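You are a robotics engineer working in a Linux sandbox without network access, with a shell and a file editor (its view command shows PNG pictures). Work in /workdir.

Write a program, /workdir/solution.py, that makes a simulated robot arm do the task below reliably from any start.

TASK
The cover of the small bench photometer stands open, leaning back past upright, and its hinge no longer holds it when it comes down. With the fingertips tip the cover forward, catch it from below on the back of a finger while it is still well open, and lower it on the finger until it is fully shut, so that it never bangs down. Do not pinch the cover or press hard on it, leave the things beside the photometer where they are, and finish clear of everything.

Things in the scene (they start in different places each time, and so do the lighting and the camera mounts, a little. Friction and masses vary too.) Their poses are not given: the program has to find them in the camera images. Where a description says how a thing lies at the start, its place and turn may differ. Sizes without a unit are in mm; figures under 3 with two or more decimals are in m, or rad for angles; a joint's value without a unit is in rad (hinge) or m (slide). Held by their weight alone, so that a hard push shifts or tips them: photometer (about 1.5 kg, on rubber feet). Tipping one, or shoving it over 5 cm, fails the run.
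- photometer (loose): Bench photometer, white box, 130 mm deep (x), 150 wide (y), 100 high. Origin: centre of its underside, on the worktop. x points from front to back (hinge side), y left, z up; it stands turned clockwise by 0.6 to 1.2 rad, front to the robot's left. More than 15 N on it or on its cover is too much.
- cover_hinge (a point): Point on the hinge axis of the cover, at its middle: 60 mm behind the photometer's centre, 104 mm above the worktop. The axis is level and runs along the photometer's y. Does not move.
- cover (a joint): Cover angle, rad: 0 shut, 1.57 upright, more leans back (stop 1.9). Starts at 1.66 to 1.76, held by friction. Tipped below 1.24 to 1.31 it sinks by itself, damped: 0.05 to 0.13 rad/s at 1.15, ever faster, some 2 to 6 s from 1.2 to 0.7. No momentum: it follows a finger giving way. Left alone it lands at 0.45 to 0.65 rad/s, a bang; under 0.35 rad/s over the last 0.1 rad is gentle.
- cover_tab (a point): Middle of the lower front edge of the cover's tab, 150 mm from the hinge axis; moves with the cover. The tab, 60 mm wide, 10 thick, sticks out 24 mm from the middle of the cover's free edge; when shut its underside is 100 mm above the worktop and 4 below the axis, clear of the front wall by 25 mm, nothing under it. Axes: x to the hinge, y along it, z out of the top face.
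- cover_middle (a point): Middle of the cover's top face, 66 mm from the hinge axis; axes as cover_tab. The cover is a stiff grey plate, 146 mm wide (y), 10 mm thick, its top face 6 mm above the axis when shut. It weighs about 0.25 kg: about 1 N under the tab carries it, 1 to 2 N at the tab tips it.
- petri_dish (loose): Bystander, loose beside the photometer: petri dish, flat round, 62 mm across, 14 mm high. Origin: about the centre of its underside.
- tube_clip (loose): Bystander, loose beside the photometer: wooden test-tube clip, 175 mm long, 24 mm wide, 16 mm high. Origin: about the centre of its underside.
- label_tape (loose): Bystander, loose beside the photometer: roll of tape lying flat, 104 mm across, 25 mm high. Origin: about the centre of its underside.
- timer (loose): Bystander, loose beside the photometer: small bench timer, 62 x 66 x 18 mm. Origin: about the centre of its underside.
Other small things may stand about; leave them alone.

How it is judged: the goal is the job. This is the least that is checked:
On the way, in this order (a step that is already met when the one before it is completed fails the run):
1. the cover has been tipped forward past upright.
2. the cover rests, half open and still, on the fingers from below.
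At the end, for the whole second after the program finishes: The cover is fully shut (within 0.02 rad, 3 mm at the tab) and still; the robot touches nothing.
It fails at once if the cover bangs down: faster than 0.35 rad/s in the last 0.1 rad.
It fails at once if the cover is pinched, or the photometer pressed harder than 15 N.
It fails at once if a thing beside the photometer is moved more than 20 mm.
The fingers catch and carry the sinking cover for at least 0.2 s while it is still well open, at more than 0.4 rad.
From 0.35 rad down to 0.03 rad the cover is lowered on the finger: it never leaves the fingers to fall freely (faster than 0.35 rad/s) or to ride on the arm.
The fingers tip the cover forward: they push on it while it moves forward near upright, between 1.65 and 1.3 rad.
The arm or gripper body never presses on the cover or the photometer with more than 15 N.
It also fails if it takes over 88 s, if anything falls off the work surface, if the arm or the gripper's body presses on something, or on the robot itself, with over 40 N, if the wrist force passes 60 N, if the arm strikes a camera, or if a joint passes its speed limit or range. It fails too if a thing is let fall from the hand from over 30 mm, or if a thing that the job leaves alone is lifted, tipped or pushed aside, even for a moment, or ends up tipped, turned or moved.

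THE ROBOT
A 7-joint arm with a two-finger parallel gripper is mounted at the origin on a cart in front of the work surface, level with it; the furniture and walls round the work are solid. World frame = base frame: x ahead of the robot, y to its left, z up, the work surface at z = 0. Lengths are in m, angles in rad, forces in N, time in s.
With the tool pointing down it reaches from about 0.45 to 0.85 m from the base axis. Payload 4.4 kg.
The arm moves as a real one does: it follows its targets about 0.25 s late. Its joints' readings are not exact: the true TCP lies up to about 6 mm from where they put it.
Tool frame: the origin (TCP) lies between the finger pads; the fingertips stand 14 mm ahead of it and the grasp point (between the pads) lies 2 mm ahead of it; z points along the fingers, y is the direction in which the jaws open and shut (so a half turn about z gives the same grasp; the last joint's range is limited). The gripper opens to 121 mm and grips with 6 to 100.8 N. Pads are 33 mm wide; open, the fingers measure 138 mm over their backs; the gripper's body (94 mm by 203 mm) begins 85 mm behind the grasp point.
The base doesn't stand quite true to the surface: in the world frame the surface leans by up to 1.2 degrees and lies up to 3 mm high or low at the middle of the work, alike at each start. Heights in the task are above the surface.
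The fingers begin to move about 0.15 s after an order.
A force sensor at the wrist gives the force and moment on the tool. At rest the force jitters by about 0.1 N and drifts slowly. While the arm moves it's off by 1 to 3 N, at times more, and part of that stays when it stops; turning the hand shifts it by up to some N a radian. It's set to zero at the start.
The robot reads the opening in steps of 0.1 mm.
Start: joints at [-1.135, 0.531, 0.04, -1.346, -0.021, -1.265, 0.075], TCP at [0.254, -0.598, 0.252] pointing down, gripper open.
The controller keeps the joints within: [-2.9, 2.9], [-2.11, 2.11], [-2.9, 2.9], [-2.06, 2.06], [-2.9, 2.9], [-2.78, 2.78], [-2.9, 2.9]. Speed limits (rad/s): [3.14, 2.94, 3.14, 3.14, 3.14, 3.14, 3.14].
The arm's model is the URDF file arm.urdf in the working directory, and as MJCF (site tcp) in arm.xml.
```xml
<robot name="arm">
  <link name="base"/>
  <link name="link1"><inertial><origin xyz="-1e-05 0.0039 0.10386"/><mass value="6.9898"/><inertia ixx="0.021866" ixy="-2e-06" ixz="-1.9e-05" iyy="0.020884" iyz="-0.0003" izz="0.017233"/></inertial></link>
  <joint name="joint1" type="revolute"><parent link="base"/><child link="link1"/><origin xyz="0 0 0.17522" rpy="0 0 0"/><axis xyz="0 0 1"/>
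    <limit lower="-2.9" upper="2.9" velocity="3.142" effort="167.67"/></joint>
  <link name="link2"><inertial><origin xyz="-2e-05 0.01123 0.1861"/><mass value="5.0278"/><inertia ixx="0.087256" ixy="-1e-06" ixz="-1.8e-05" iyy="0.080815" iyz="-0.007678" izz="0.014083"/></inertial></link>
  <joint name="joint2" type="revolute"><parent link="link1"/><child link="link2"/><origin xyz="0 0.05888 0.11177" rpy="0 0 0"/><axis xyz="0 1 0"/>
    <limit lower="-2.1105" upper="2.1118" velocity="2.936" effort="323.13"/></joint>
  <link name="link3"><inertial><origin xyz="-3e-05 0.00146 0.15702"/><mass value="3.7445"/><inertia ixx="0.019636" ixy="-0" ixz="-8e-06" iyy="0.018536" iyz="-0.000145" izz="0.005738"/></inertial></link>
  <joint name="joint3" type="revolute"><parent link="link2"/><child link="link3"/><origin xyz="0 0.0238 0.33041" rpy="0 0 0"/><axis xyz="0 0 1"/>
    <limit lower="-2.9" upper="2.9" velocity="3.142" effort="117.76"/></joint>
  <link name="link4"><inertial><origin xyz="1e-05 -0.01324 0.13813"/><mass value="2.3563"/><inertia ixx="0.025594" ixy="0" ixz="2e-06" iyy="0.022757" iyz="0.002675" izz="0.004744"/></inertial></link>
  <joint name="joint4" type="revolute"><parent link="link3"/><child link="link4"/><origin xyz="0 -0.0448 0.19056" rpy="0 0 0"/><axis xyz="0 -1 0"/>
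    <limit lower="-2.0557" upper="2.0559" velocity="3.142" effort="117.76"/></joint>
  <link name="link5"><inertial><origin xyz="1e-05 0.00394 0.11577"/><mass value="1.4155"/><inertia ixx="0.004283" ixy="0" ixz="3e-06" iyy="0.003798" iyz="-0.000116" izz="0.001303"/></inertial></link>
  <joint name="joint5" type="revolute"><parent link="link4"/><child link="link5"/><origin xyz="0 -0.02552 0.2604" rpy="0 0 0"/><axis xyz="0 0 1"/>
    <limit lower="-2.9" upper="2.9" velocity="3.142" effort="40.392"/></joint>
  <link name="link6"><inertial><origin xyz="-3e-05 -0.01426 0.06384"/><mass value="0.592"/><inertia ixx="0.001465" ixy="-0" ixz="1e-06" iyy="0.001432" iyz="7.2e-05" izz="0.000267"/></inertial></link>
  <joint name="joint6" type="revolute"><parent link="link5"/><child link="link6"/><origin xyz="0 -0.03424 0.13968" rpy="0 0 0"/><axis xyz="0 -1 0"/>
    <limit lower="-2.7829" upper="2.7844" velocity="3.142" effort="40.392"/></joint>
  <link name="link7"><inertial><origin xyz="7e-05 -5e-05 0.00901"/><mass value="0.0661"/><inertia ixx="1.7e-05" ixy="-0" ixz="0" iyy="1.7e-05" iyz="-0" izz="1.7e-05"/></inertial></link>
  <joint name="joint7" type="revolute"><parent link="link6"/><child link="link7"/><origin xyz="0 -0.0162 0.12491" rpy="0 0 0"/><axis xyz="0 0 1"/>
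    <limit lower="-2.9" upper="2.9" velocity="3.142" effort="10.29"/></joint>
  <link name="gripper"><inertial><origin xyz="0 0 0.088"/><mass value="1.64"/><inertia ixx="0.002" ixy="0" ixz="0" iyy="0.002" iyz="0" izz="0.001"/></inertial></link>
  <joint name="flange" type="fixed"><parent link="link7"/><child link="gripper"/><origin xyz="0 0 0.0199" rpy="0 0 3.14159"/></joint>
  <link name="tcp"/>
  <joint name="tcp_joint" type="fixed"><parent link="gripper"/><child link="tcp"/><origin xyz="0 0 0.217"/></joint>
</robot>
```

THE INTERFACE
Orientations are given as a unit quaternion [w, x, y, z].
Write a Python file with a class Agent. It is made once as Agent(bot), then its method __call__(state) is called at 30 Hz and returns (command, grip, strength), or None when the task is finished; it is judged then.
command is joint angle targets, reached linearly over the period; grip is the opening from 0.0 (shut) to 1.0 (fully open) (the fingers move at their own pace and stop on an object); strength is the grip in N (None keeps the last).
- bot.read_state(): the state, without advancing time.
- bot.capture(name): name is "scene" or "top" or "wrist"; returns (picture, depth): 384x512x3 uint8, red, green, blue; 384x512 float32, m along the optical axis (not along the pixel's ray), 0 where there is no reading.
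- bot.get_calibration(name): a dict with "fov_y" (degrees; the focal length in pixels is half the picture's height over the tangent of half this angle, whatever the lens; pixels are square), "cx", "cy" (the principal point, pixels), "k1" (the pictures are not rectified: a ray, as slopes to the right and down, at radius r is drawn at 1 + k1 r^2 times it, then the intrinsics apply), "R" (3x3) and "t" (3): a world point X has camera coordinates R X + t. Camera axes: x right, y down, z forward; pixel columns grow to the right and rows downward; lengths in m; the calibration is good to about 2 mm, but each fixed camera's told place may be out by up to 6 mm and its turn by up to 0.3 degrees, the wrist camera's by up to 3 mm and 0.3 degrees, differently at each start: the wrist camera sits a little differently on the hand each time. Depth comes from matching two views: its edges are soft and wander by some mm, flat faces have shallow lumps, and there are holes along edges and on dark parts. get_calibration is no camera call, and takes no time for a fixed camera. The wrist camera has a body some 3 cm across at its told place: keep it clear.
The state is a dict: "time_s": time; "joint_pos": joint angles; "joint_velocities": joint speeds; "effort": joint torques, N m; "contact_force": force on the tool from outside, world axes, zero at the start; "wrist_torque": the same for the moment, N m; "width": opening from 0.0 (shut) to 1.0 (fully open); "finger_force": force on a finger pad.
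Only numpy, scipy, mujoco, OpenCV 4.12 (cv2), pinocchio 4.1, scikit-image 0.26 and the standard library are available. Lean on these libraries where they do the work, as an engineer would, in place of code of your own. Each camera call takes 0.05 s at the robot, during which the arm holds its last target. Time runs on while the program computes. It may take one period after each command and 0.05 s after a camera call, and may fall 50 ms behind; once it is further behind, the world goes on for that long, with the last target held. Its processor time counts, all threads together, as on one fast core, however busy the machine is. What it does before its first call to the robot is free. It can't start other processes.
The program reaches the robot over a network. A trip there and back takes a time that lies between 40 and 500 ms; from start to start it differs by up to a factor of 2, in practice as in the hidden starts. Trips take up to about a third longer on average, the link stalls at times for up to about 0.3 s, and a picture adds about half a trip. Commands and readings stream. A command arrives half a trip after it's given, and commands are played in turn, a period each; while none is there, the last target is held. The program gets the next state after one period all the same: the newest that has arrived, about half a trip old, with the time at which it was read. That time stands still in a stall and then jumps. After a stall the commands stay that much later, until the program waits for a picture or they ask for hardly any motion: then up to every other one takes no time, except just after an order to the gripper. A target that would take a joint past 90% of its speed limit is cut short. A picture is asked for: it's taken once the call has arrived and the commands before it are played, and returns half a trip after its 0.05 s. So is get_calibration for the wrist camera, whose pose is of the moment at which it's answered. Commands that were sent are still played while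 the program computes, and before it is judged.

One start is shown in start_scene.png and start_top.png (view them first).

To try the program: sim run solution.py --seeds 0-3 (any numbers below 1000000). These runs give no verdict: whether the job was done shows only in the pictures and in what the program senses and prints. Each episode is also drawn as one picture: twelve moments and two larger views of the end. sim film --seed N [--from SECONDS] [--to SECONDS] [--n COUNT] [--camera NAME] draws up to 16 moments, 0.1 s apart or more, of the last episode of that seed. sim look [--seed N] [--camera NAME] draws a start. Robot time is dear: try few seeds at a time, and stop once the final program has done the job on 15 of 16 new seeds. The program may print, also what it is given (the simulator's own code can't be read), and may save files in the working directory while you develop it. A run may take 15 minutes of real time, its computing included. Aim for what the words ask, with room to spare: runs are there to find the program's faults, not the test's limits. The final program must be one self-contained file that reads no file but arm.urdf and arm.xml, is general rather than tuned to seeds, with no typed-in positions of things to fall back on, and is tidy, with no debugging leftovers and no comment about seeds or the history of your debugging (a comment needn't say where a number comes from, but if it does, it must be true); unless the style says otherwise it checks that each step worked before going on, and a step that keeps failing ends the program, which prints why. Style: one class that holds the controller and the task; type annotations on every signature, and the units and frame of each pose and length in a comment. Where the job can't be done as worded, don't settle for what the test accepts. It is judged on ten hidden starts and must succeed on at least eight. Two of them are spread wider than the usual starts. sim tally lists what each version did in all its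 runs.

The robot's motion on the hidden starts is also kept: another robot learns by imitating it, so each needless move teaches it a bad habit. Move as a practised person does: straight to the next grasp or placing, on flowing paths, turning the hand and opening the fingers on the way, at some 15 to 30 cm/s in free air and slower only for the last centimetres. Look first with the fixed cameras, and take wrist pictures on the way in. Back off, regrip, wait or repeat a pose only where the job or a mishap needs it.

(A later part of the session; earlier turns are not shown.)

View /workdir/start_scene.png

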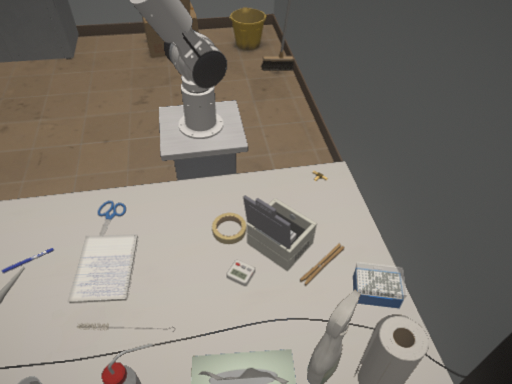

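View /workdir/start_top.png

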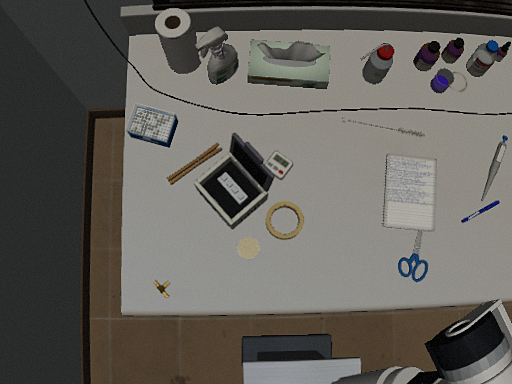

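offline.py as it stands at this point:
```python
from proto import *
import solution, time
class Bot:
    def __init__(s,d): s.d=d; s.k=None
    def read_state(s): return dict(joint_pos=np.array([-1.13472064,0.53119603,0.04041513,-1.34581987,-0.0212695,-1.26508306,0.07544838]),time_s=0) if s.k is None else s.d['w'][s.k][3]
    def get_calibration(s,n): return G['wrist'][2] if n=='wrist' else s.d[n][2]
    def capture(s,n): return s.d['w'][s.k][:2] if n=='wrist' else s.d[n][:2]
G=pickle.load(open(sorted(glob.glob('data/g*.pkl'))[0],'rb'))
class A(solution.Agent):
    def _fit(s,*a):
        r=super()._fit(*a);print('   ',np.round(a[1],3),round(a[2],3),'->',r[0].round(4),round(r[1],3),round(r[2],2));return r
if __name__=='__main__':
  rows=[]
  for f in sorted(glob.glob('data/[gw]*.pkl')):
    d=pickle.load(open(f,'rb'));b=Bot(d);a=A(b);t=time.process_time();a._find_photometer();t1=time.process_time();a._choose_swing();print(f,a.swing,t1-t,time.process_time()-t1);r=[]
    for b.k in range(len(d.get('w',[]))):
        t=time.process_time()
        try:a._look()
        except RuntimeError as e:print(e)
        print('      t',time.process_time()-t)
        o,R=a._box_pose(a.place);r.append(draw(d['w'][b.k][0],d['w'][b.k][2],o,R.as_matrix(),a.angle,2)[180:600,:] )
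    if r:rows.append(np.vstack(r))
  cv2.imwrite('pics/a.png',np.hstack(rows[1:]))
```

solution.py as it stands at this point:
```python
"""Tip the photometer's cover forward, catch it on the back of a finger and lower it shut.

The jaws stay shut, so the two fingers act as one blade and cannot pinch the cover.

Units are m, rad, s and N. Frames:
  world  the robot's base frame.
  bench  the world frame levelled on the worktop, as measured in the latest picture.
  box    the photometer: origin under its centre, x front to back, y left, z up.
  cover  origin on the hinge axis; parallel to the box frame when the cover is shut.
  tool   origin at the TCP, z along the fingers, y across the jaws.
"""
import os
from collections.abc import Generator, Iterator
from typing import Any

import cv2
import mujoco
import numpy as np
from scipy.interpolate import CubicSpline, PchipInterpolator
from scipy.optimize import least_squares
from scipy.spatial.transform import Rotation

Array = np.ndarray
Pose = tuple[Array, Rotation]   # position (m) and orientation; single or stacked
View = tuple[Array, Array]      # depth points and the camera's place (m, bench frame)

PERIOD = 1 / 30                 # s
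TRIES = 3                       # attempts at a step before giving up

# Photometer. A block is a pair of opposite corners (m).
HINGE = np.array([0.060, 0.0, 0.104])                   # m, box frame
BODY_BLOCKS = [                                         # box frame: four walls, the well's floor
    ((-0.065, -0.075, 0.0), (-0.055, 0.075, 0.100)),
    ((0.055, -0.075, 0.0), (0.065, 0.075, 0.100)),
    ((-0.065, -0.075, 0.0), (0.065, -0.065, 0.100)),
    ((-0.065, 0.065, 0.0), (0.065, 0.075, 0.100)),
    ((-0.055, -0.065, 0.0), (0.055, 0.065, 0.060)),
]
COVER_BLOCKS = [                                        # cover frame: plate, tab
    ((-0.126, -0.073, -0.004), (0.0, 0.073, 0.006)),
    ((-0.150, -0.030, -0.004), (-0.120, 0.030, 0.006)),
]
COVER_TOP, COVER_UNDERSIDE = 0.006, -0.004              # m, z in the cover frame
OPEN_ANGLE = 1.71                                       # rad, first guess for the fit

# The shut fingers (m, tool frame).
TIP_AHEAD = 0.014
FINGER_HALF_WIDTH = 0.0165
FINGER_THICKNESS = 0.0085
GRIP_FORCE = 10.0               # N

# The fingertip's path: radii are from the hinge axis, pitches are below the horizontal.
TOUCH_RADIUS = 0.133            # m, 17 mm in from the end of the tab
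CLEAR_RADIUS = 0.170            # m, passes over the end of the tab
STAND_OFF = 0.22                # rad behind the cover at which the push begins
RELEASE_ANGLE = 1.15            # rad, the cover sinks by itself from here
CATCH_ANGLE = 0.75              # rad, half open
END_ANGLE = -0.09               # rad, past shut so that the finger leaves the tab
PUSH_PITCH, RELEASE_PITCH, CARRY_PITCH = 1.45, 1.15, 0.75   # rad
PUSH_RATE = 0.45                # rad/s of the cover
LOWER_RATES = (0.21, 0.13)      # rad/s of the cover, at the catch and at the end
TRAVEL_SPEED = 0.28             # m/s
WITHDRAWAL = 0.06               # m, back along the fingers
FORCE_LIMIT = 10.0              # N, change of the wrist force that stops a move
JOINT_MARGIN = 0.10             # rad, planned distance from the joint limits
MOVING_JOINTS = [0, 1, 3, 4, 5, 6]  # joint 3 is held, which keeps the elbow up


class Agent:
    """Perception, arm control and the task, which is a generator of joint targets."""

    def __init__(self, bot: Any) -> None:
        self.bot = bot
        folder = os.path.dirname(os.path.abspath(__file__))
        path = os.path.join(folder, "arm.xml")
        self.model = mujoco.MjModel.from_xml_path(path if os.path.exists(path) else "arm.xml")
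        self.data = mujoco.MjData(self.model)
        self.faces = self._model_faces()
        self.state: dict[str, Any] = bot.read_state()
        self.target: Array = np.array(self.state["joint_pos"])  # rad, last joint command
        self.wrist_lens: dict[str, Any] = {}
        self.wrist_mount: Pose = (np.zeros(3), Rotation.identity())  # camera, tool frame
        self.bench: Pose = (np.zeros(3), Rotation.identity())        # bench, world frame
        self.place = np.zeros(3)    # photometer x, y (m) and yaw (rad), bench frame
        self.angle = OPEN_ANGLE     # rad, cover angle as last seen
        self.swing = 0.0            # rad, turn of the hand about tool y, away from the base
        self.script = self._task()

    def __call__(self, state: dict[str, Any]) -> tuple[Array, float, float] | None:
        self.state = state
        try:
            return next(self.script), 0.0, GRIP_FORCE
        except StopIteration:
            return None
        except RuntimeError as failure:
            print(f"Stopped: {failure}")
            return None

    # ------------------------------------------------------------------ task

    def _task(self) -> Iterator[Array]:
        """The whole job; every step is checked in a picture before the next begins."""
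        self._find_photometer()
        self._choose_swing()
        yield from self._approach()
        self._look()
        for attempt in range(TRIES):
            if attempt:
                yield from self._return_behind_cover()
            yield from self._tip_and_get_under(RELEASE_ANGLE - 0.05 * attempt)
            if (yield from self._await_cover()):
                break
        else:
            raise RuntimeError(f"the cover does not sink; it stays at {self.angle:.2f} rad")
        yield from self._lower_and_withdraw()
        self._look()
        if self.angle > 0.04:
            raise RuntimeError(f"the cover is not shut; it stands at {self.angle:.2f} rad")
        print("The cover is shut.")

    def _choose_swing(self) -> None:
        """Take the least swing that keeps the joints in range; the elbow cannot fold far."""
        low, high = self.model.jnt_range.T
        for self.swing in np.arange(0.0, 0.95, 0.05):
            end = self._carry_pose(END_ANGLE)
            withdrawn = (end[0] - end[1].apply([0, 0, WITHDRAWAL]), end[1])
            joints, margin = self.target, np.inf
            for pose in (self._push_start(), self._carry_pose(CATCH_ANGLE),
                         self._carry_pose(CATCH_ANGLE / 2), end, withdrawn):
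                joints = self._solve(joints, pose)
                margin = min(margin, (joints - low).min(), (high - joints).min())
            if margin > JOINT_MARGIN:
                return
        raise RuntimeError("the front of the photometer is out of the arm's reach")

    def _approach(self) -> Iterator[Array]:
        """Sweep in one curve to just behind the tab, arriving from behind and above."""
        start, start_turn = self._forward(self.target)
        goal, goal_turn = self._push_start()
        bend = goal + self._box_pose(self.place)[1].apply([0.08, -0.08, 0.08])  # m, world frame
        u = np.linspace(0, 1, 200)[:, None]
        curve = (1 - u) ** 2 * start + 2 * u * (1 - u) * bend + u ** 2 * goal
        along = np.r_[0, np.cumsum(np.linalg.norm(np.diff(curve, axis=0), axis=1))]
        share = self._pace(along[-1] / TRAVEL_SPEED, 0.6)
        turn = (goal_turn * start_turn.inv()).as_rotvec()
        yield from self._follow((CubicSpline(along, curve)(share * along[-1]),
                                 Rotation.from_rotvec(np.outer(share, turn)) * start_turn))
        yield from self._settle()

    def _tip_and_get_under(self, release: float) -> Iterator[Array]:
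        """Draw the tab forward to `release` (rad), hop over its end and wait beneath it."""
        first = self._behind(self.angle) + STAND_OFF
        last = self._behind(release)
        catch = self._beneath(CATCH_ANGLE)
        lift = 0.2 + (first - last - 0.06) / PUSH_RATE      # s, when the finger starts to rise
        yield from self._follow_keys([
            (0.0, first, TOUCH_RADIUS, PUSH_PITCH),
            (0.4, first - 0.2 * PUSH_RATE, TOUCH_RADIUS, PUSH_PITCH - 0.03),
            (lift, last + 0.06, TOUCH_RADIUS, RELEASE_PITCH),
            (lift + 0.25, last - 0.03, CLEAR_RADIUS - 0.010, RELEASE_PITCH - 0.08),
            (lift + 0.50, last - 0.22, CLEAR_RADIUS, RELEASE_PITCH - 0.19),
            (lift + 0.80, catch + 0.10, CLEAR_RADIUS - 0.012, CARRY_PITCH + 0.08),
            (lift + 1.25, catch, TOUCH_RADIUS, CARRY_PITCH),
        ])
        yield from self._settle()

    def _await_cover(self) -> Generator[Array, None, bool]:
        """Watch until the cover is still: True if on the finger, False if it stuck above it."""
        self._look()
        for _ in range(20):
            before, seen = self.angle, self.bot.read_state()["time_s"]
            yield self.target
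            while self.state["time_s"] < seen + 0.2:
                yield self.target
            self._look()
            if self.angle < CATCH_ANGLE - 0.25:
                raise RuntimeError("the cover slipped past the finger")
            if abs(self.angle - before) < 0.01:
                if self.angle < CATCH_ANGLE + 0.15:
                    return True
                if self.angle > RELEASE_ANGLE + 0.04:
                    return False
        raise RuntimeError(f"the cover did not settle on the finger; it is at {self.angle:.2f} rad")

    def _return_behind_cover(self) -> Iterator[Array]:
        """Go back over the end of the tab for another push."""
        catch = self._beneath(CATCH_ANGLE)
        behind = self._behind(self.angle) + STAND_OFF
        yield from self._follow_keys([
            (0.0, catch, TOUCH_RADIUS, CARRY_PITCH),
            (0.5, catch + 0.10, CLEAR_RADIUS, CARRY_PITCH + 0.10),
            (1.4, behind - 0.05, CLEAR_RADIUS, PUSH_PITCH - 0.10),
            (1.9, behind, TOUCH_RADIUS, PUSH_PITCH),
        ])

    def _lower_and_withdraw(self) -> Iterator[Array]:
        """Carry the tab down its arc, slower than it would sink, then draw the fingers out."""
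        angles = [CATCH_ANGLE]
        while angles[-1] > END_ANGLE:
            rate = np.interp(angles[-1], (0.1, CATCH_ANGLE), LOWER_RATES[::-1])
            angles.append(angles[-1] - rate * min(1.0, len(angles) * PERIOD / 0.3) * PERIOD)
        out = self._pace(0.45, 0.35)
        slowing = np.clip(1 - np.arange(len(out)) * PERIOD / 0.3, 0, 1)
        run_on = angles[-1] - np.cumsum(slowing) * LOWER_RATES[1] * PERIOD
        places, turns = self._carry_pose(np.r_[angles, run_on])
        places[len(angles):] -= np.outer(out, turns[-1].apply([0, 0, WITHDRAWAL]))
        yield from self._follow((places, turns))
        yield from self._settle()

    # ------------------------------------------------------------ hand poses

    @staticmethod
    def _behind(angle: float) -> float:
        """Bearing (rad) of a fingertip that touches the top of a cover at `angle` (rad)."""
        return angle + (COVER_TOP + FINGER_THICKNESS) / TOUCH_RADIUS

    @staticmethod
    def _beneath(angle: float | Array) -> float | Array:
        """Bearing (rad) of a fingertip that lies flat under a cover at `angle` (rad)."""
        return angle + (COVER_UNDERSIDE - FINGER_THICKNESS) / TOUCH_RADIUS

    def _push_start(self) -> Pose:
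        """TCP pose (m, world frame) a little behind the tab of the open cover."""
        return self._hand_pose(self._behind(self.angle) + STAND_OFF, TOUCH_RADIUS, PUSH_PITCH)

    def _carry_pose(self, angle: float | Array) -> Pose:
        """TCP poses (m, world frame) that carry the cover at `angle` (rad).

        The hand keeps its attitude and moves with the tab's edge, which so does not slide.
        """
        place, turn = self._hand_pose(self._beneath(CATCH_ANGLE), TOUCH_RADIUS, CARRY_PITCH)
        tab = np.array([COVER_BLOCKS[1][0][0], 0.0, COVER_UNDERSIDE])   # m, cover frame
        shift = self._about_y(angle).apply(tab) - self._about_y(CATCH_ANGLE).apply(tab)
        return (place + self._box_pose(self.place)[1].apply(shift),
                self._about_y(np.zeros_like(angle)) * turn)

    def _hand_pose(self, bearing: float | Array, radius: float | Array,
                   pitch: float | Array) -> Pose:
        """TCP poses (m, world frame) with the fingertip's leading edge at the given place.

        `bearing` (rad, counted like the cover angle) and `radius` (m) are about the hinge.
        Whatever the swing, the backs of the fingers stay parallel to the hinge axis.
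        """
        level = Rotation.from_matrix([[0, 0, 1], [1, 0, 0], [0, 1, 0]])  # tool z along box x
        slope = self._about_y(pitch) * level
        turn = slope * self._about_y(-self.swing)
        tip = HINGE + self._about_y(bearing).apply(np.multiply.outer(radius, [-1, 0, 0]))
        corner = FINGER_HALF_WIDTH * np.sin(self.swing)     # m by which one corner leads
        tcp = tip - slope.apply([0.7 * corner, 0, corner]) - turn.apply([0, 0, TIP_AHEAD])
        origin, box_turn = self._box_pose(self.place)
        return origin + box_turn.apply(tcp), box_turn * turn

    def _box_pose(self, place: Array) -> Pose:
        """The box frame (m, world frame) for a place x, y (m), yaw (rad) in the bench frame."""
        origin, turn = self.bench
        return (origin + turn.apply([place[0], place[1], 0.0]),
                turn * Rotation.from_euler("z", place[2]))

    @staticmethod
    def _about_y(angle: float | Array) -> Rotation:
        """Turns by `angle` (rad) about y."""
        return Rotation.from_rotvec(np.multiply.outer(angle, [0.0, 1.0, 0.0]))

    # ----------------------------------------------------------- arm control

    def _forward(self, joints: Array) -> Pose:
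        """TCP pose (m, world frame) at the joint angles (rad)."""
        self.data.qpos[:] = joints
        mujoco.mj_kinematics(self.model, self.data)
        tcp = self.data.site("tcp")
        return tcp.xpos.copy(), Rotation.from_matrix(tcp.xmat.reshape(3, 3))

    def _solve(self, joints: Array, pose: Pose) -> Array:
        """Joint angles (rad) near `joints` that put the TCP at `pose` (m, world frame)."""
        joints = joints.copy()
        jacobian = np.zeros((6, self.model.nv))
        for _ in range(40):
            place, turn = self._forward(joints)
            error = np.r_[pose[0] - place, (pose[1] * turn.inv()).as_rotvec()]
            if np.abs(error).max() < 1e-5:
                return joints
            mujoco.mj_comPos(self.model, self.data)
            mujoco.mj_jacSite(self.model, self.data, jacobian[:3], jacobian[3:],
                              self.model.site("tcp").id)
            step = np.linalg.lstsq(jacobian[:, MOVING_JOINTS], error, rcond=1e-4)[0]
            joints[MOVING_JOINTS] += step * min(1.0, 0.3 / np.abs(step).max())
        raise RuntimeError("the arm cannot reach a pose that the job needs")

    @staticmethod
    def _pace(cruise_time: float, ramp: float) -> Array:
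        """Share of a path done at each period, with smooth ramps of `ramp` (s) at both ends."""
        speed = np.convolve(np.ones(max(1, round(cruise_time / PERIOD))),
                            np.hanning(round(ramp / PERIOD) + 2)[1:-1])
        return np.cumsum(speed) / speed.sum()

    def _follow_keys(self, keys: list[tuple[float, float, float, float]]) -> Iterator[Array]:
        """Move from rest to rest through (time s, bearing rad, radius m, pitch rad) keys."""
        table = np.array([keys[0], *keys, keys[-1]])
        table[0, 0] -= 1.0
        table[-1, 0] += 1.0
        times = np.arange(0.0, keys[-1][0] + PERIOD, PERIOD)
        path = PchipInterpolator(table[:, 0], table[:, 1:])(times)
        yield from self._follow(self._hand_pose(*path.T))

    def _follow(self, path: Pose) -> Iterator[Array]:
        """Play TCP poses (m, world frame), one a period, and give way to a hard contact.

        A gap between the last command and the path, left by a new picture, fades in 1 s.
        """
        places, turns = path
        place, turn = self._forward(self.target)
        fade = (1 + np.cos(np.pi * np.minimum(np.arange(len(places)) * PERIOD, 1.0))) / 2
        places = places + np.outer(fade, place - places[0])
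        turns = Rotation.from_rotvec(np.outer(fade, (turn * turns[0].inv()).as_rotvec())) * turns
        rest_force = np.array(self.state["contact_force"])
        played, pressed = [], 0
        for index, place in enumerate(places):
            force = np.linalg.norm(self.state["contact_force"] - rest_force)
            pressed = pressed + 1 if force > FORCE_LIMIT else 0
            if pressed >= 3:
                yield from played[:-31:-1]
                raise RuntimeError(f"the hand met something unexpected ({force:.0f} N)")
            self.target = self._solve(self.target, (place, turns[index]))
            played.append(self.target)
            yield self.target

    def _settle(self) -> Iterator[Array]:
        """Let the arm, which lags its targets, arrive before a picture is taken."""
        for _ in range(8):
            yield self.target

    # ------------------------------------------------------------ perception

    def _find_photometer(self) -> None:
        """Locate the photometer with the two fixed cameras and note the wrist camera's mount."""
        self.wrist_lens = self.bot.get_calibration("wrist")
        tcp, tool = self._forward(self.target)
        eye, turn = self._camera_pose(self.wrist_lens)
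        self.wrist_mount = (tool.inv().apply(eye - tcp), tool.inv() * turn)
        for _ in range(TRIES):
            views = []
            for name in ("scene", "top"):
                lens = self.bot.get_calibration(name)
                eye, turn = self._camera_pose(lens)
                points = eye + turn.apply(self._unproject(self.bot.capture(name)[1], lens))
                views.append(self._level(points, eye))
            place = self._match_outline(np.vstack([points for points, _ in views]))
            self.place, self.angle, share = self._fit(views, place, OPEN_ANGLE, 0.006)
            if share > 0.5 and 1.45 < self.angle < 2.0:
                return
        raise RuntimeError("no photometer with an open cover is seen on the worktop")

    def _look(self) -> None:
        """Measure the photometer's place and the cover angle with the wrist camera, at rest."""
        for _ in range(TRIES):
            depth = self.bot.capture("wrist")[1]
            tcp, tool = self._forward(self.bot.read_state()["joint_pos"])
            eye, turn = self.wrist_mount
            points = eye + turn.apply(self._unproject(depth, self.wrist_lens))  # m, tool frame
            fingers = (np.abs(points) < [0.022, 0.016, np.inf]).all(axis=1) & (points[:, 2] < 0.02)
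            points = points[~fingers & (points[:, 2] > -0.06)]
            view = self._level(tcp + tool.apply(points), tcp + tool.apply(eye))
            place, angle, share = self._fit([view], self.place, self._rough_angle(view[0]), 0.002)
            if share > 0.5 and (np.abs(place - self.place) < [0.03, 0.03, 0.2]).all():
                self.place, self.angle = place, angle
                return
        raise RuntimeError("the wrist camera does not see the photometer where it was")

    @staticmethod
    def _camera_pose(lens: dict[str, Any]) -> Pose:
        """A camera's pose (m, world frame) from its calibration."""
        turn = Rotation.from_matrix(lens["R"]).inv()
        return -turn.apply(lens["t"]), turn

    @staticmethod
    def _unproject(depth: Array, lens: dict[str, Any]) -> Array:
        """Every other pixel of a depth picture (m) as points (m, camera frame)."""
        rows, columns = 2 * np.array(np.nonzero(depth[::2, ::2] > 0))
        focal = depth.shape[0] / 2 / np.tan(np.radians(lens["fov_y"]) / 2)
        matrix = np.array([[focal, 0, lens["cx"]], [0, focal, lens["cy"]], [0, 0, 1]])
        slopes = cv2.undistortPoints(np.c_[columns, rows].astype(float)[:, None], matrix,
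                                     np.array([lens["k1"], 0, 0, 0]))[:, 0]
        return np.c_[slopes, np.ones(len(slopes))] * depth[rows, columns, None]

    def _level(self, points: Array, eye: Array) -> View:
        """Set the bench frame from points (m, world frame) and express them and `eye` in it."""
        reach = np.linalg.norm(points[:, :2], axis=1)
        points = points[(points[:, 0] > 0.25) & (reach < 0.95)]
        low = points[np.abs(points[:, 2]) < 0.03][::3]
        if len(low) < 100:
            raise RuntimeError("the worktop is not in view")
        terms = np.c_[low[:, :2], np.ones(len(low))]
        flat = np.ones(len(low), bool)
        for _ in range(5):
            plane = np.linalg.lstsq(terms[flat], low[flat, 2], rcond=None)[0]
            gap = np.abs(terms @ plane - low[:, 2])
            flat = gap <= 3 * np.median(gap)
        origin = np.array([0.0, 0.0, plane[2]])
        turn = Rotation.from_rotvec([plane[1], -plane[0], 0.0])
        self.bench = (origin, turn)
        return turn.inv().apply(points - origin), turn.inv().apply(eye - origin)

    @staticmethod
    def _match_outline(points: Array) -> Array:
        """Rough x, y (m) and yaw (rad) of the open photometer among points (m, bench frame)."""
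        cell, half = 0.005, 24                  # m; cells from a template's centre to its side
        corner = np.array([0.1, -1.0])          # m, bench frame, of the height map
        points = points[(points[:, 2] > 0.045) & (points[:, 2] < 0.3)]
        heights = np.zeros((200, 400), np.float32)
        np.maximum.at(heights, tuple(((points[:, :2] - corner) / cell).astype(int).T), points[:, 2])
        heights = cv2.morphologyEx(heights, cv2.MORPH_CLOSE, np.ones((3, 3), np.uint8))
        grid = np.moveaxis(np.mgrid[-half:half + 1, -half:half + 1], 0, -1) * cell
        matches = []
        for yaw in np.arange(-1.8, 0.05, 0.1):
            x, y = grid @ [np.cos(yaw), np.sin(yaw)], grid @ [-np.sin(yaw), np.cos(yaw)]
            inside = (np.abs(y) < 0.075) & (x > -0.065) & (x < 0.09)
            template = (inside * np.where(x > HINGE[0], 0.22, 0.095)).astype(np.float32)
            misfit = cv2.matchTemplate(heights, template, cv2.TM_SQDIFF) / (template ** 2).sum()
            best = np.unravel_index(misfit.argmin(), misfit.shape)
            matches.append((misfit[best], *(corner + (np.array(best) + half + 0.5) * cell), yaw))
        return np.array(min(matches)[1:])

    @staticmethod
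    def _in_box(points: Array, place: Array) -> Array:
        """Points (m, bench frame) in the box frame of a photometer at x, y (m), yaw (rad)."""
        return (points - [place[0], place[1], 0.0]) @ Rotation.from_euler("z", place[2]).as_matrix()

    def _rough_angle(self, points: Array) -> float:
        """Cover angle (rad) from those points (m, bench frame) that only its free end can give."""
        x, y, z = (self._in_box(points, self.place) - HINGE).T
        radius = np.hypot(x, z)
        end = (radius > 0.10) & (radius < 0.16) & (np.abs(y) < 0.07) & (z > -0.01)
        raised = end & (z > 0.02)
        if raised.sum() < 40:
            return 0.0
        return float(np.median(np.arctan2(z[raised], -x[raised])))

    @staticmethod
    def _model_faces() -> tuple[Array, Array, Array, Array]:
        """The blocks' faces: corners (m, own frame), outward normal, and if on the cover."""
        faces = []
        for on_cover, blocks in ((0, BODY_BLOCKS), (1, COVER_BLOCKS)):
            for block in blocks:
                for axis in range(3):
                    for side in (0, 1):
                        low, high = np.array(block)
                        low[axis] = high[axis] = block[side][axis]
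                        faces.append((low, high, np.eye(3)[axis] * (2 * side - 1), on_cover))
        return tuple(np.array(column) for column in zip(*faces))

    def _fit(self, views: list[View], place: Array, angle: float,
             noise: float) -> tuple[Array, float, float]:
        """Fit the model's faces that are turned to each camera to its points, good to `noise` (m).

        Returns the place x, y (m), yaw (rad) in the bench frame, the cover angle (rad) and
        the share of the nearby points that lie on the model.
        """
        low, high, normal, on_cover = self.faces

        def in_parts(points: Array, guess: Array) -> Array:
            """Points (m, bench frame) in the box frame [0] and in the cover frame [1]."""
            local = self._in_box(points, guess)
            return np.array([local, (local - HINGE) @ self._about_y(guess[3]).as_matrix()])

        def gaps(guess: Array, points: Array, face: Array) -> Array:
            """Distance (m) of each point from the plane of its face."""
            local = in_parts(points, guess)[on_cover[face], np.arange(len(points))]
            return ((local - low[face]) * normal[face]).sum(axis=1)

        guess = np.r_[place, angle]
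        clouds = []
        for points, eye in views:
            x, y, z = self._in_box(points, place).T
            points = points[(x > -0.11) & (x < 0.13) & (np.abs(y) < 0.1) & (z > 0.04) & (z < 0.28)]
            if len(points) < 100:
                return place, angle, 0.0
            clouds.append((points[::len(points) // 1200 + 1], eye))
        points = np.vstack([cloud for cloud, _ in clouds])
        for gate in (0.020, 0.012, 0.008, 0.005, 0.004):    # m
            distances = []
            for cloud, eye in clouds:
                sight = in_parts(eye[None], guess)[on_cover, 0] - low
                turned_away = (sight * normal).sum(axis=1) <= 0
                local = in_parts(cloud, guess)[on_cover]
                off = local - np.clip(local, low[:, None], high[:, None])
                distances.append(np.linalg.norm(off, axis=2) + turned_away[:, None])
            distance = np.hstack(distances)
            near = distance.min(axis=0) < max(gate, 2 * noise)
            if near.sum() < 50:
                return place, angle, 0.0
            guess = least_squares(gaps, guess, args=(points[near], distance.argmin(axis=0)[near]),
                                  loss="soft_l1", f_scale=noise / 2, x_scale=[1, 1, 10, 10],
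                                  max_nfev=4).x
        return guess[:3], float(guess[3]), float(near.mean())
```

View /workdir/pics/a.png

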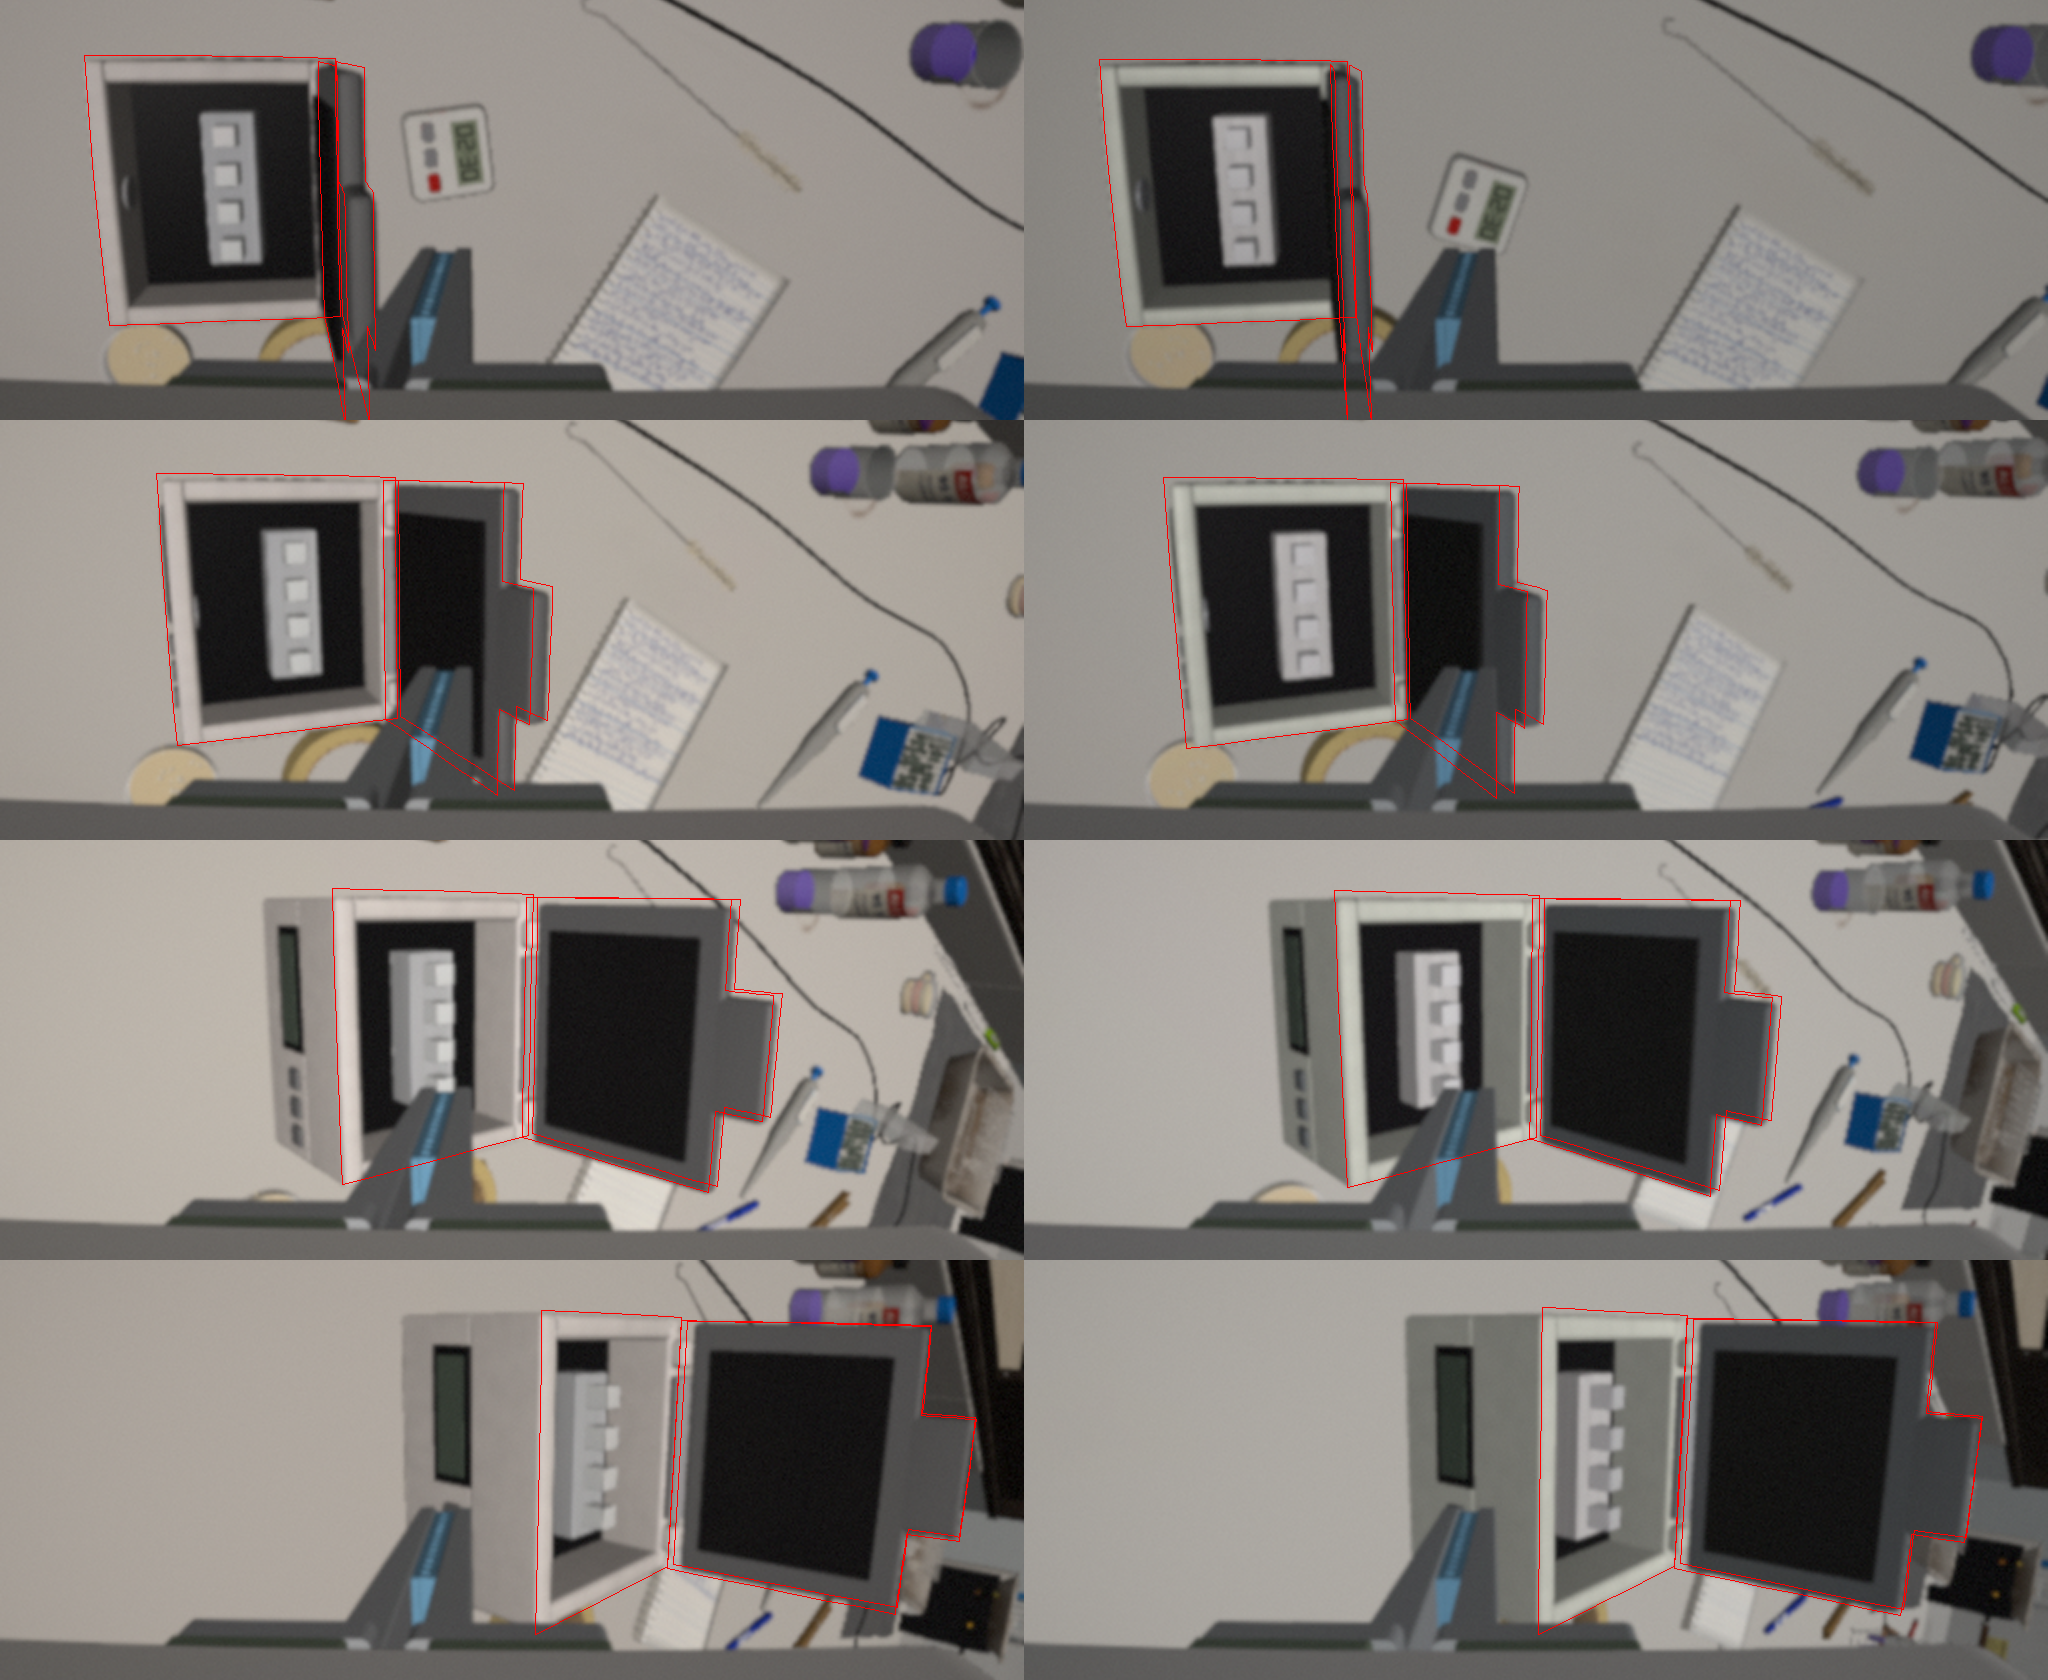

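```bash
cd /workdir; sed -i '/^BODY_BLOCKS/,/^]/{s/0\.055/0.053/g}' solution.py
python - <<'E'
s=open('/workdir/solution.py').read()
s=s.replace("(0.065, -0.065, 0.100)","(0.065, -0.063, 0.100)").replace("((-0.065, 0.065, 0.0)","((-0.065, 0.063, 0.0)").replace("((-0.053, -0.065, 0.0), (0.053, 0.065, 0.060))","((-0.053, -0.063, 0.0), (0.053, 0.063, 0.059))")
open('/workdir/solution.py','w').write(s)
E
OMP_NUM_THREADS=1 python offline.py | grep -v ' t ' | tail -18
cat > sweep.py <<'E'
from offline import *
import itertools
from solution import *
F=np.array([(x,y,z) for x in np.linspace(-.0165,.0165,5) for y in(-.008,.008) for z in np.linspace(-.08,.014,20)])
B=np.array([(x,y,z) for x in np.linspace(-.047,.047,5) for y in np.linspace(-.1015,.1015,21) for z in(-.083,-.13,-.18)]+[(.093,.022,-.18)])
for x,y,yaw in itertools.product((.46,.5,.56,.66),(-.02,.03,.31),(-.45,-.6,-1.35)):
    a=solution.Agent(Bot(None));a.state['contact_force']=np.zeros(3);a.place=np.array([x,y,yaw]);a.angle=1.76
    try:a._choose_swing()
    except RuntimeError as e:print(x,y,yaw,e);continue
    S=[np.array(list(g)) for g in(a._approach(),a._tip_and_get_under(1.15),a._lower_and_withdraw())];Q=np.vstack(S)
    o,R=a._box_pose(a.place);out=[]
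    def loc(q,P):p,T=a._forward(q);return R.inv().apply(p+T.apply(P)-o)
    out=[min(sdf(loc(q,np.vstack([F,B])),1.76).min() for q in S[0][-50:]),min(loc(q,B)[:,2].min() for q in S[2]),min(sdf(loc(q,B),th).min() for q in S[1][-20:] for th in(.75,.9,1.1)),min(sdf(loc(q,F),1.57).min() for q in S[2])]
    wy=0
    for q in S[2]:a._forward(q);wy=max(wy,a.data.xpos[:,1].max())
    print(x,y,yaw,'swing %.2f'%a.swing,'margin %.2f'%(a.model.jnt_range[:,1]-abs(Q)).min(),'v %.2f'%(abs(np.diff(Q,axis=0)).max()*30),'j6 %.2f'%abs(Q[:,5]).min(),'approach/bodyz/body-cover/wall',(np.array(out)*1000).round(),'wy %.2f'%wy,[len(s) for s in S])
E
OMP_NUM_THREADS=1 python sweep.py
```

```text
    [ 0.572  0.143 -0.6  ] 1.71 -> [ 0.5752  0.1451 -0.6596] 1.726 0.83
data/w0.572_0.140.pkl 0.30000000000000004 0.23152473500000026 0.15852063399999983
    [ 0.575  0.145 -0.66 ] 1.676 -> [ 0.5606  0.1359 -0.6283] 1.734 0.79
    [ 0.561  0.136 -0.628] 1.726 -> [ 0.5608  0.1342 -0.6178] 1.741 0.84
    [ 0.561  0.134 -0.618] 1.751 -> [ 0.5627  0.131  -0.6462] 1.74 0.9
    [ 0.563  0.131 -0.646] 1.736 -> [ 0.5663  0.1307 -0.6432] 1.733 0.91
    [ 0.612  0.038 -1.2  ] 1.71 -> [ 0.6124  0.0347 -1.127 ] 1.706 0.8
data/w0.601_0.035.pkl 0.0 0.24164477900000048 0.020179640000000276
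    [ 0.612  0.035 -1.127] 1.686 -> [ 0.6004  0.0285 -1.1475] 1.693 0.79
    [ 0.6    0.029 -1.148] 1.677 -> [ 0.5995  0.0281 -1.1475] 1.701 0.81
    [ 0.6    0.028 -1.148] 1.688 -> [ 0.6012  0.0257 -1.1438] 1.687 0.86
    [ 0.601  0.026 -1.144] 1.668 -> [ 0.6012  0.025  -1.1431] 1.681 0.85
    [ 0.608  0.107 -1.2  ] 1.71 -> [ 0.6081  0.1011 -1.1352] 1.674 0.82
data/w0.604_0.095.pkl 0.0 0.2763088850000006 0.02407979099999924
    [ 0.608  0.101 -1.135] 1.675 -> [ 0.599   0.0946 -1.1826] 1.655 0.76
    [ 0.599  0.095 -1.183] 1.632 -> [ 0.5975  0.0958 -1.1846] 1.668 0.81
    [ 0.598  0.096 -1.185] 1.652 -> [ 0.6006  0.0946 -1.1855] 1.656 0.84
    [ 0.601  0.095 -1.186] 1.635 -> [ 0.6016  0.0943 -1.1878] 1.649 0.85
0.46 -0.02 -0.45 the front of the photometer is out of the arm's reach
0.46 -0.02 -0.6 the front of the photometer is out of the arm's reach
0.46 -0.02 -1.35 swing 0.20 margin 0.14 v 0.78 j6 1.21 approach/bodyz/body-cover/wall [20. 53. 77. 11.] wy 0.39 [81, 104, 197]
0.46 0.03 -0.45 the front of the photometer is out of the arm's reach
0.46 0.03 -0.6 swing 0.85 margin 0.13 v 0.89 j6 1.27 approach/bodyz/body-cover/wall [20. 21. 52. 11.] wy 0.47 [95, 104, 197]
0.46 0.03 -1.35 swing 0.10 margin 0.14 v 0.73 j6 1.13 approach/bodyz/body-cover/wall [20. 56. 78. 11.] wy 0.43 [86, 104, 197]
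0.46 0.31 -0.45 swing 0.25 margin 0.14 v 0.93 j6 1.14 approach/bodyz/body-cover/wall [20. 52. 76. 11.] wy 0.57 [124, 104, 197]
0.46 0.31 -0.6 swing 0.10 margin 0.13 v 0.89 j6 1.10 approach/bodyz/body-cover/wall [20. 56. 78. 11.] wy 0.56 [122, 104, 197]
0.46 0.31 -1.35 swing 0.00 margin 0.09 v 0.75 j6 1.11 approach/bodyz/body-cover/wall [20. 59. 79. 11.] wy 0.70 [114, 104, 197]
0.5 -0.02 -0.45 the front of the photometer is out of the arm's reach
0.5 -0.02 -0.6 swing 0.85 margin 0.11 v 0.94 j6 1.27 approach/bodyz/body-cover/wall [20. 21. 52. 11.] wy 0.42 [93, 104, 197]
0.5 -0.02 -1.35 swing 0.10 margin 0.13 v 0.81 j6 1.15 approach/bodyz/body-cover/wall [20. 56. 78. 11.] wy 0.38 [83, 104, 197]
0.5 0.03 -0.45 swing 0.90 margin 0.10 v 0.95 j6 1.27 approach/bodyz/body-cover/wall [20. 17. 49. 11.] wy 0.46 [100, 104, 197]
0.5 0.03 -0.6 swing 0.75 margin 0.12 v 0.93 j6 1.27 approach/bodyz/body-cover/wall [20. 27. 60. 11.] wy 0.45 [98, 104, 197]
0.5 0.03 -1.35 swing 0.00 margin 0.12 v 0.76 j6 1.04 approach/bodyz/body-cover/wall [20. 59. 79. 11.] wy 0.42 [88, 104, 197]
0.5 0.31 -0.45 swing 0.20 margin 0.12 v 0.99 j6 1.08 approach/bodyz/body-cover/wall [20. 53. 77. 11.] wy 0.55 [126, 104, 197]
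0.5 0.31 -0.6 swing 0.05 margin 0.11 v 0.95 j6 1.05 approach/bodyz/body-cover/wall [20. 58. 79. 11.] wy 0.55 [124, 104, 197]
0.5 0.31 -1.35 swing 0.00 margin 0.14 v 0.70 j6 1.12 approach/bodyz/body-cover/wall [20. 59. 79. 11.] wy 0.70 [115, 104, 197]
0.56 -0.02 -0.45 swing 0.90 margin 0.12 v 1.00 j6 1.27 approach/bodyz/body-cover/wall [20. 17. 49. 11.] wy 0.41 [99, 104, 197]
0.56 -0.02 -0.6 swing 0.75 margin 0.14 v 0.98 j6 1.27 approach/bodyz/body-cover/wall [20. 27. 60. 11.] wy 0.40 [97, 104, 197]
0.56 -0.02 -1.35 swing 0.00 margin 0.16 v 0.82 j6 1.07 approach/bodyz/body-cover/wall [20. 59. 79. 11.] wy 0.37 [87, 104, 197]
0.56 0.03 -0.45 swing 0.80 margin 0.13 v 1.00 j6 1.27 approach/bodyz/body-cover/wall [20. 24. 56. 11.] wy 0.44 [104, 104, 197]
0.56 0.03 -0.6 swing 0.65 margin 0.15 v 0.98 j6 1.27 approach/bodyz/body-cover/wall [20. 33. 67. 11.] wy 0.44 [101, 104, 197]
0.56 0.03 -1.35 swing 0.00 margin 0.25 v 0.73 j6 1.09 approach/bodyz/body-cover/wall [20. 59. 79. 11.] wy 0.42 [91, 104, 197]
0.56 0.31 -0.45 swing 0.15 margin 0.13 v 1.06 j6 1.02 approach/bodyz/body-cover/wall [20. 55. 78. 11.] wy 0.53 [129, 104, 197]
0.56 0.31 -0.6 swing 0.00 margin 0.13 v 1.03 j6 0.99 approach/bodyz/body-cover/wall [20. 59. 79. 11.] wy 0.53 [126, 104, 197]
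0.56 0.31 -1.35 swing 0.00 margin 0.22 v 0.65 j6 1.13 approach/bodyz/body-cover/wall [20. 59. 79. 11.] wy 0.70 [117, 104, 197]
0.66 -0.02 -0.45 swing 0.65 margin 0.11 v 1.14 j6 1.16 approach/bodyz/body-cover/wall [20. 33. 67. 11.] wy 0.36 [107, 104, 197]
0.66 -0.02 -0.6 swing 0.50 margin 0.13 v 1.12 j6 1.11 approach/bodyz/body-cover/wall [20. 41. 72. 11.] wy 0.35 [104, 104, 197]
0.66 -0.02 -1.35 swing 0.00 margin 0.41 v 0.76 j6 1.16 approach/bodyz/body-cover/wall [20. 59. 79. 11.] wy 0.37 [93, 104, 197]
0.66 0.03 -0.45 swing 0.60 margin 0.14 v 1.11 j6 1.16 approach/bodyz/body-cover/wall [20. 35. 70. 11.] wy 0.40 [110, 104, 197]
0.66 0.03 -0.6 swing 0.40 margin 0.11 v 1.14 j6 1.06 approach/bodyz/body-cover/wall [20. 46. 73. 11.] wy 0.38 [108, 104, 197]
0.66 0.03 -1.35 swing 0.00 margin 0.50 v 0.68 j6 1.20 approach/bodyz/body-cover/wall [20. 59. 79. 11.] wy 0.42 [97, 104, 197]
0.66 0.31 -0.45 swing 0.00 margin 0.11 v 1.31 j6 0.86 approach/bodyz/body-cover/wall [20. 59. 79. 11.] wy 0.48 [134, 104, 197]
0.66 0.31 -0.6 swing 0.00 margin 0.28 v 1.06 j6 0.97 approach/bodyz/body-cover/wall [20. 59. 79. 11.] wy 0.53 [131, 104, 197]
0.66 0.31 -1.35 swing 0.00 margin 0.33 v 0.60 j6 1.15 approach/bodyz/body-cover/wall [20. 59. 79. 11.] wy 0.71 [122, 104, 197]
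```

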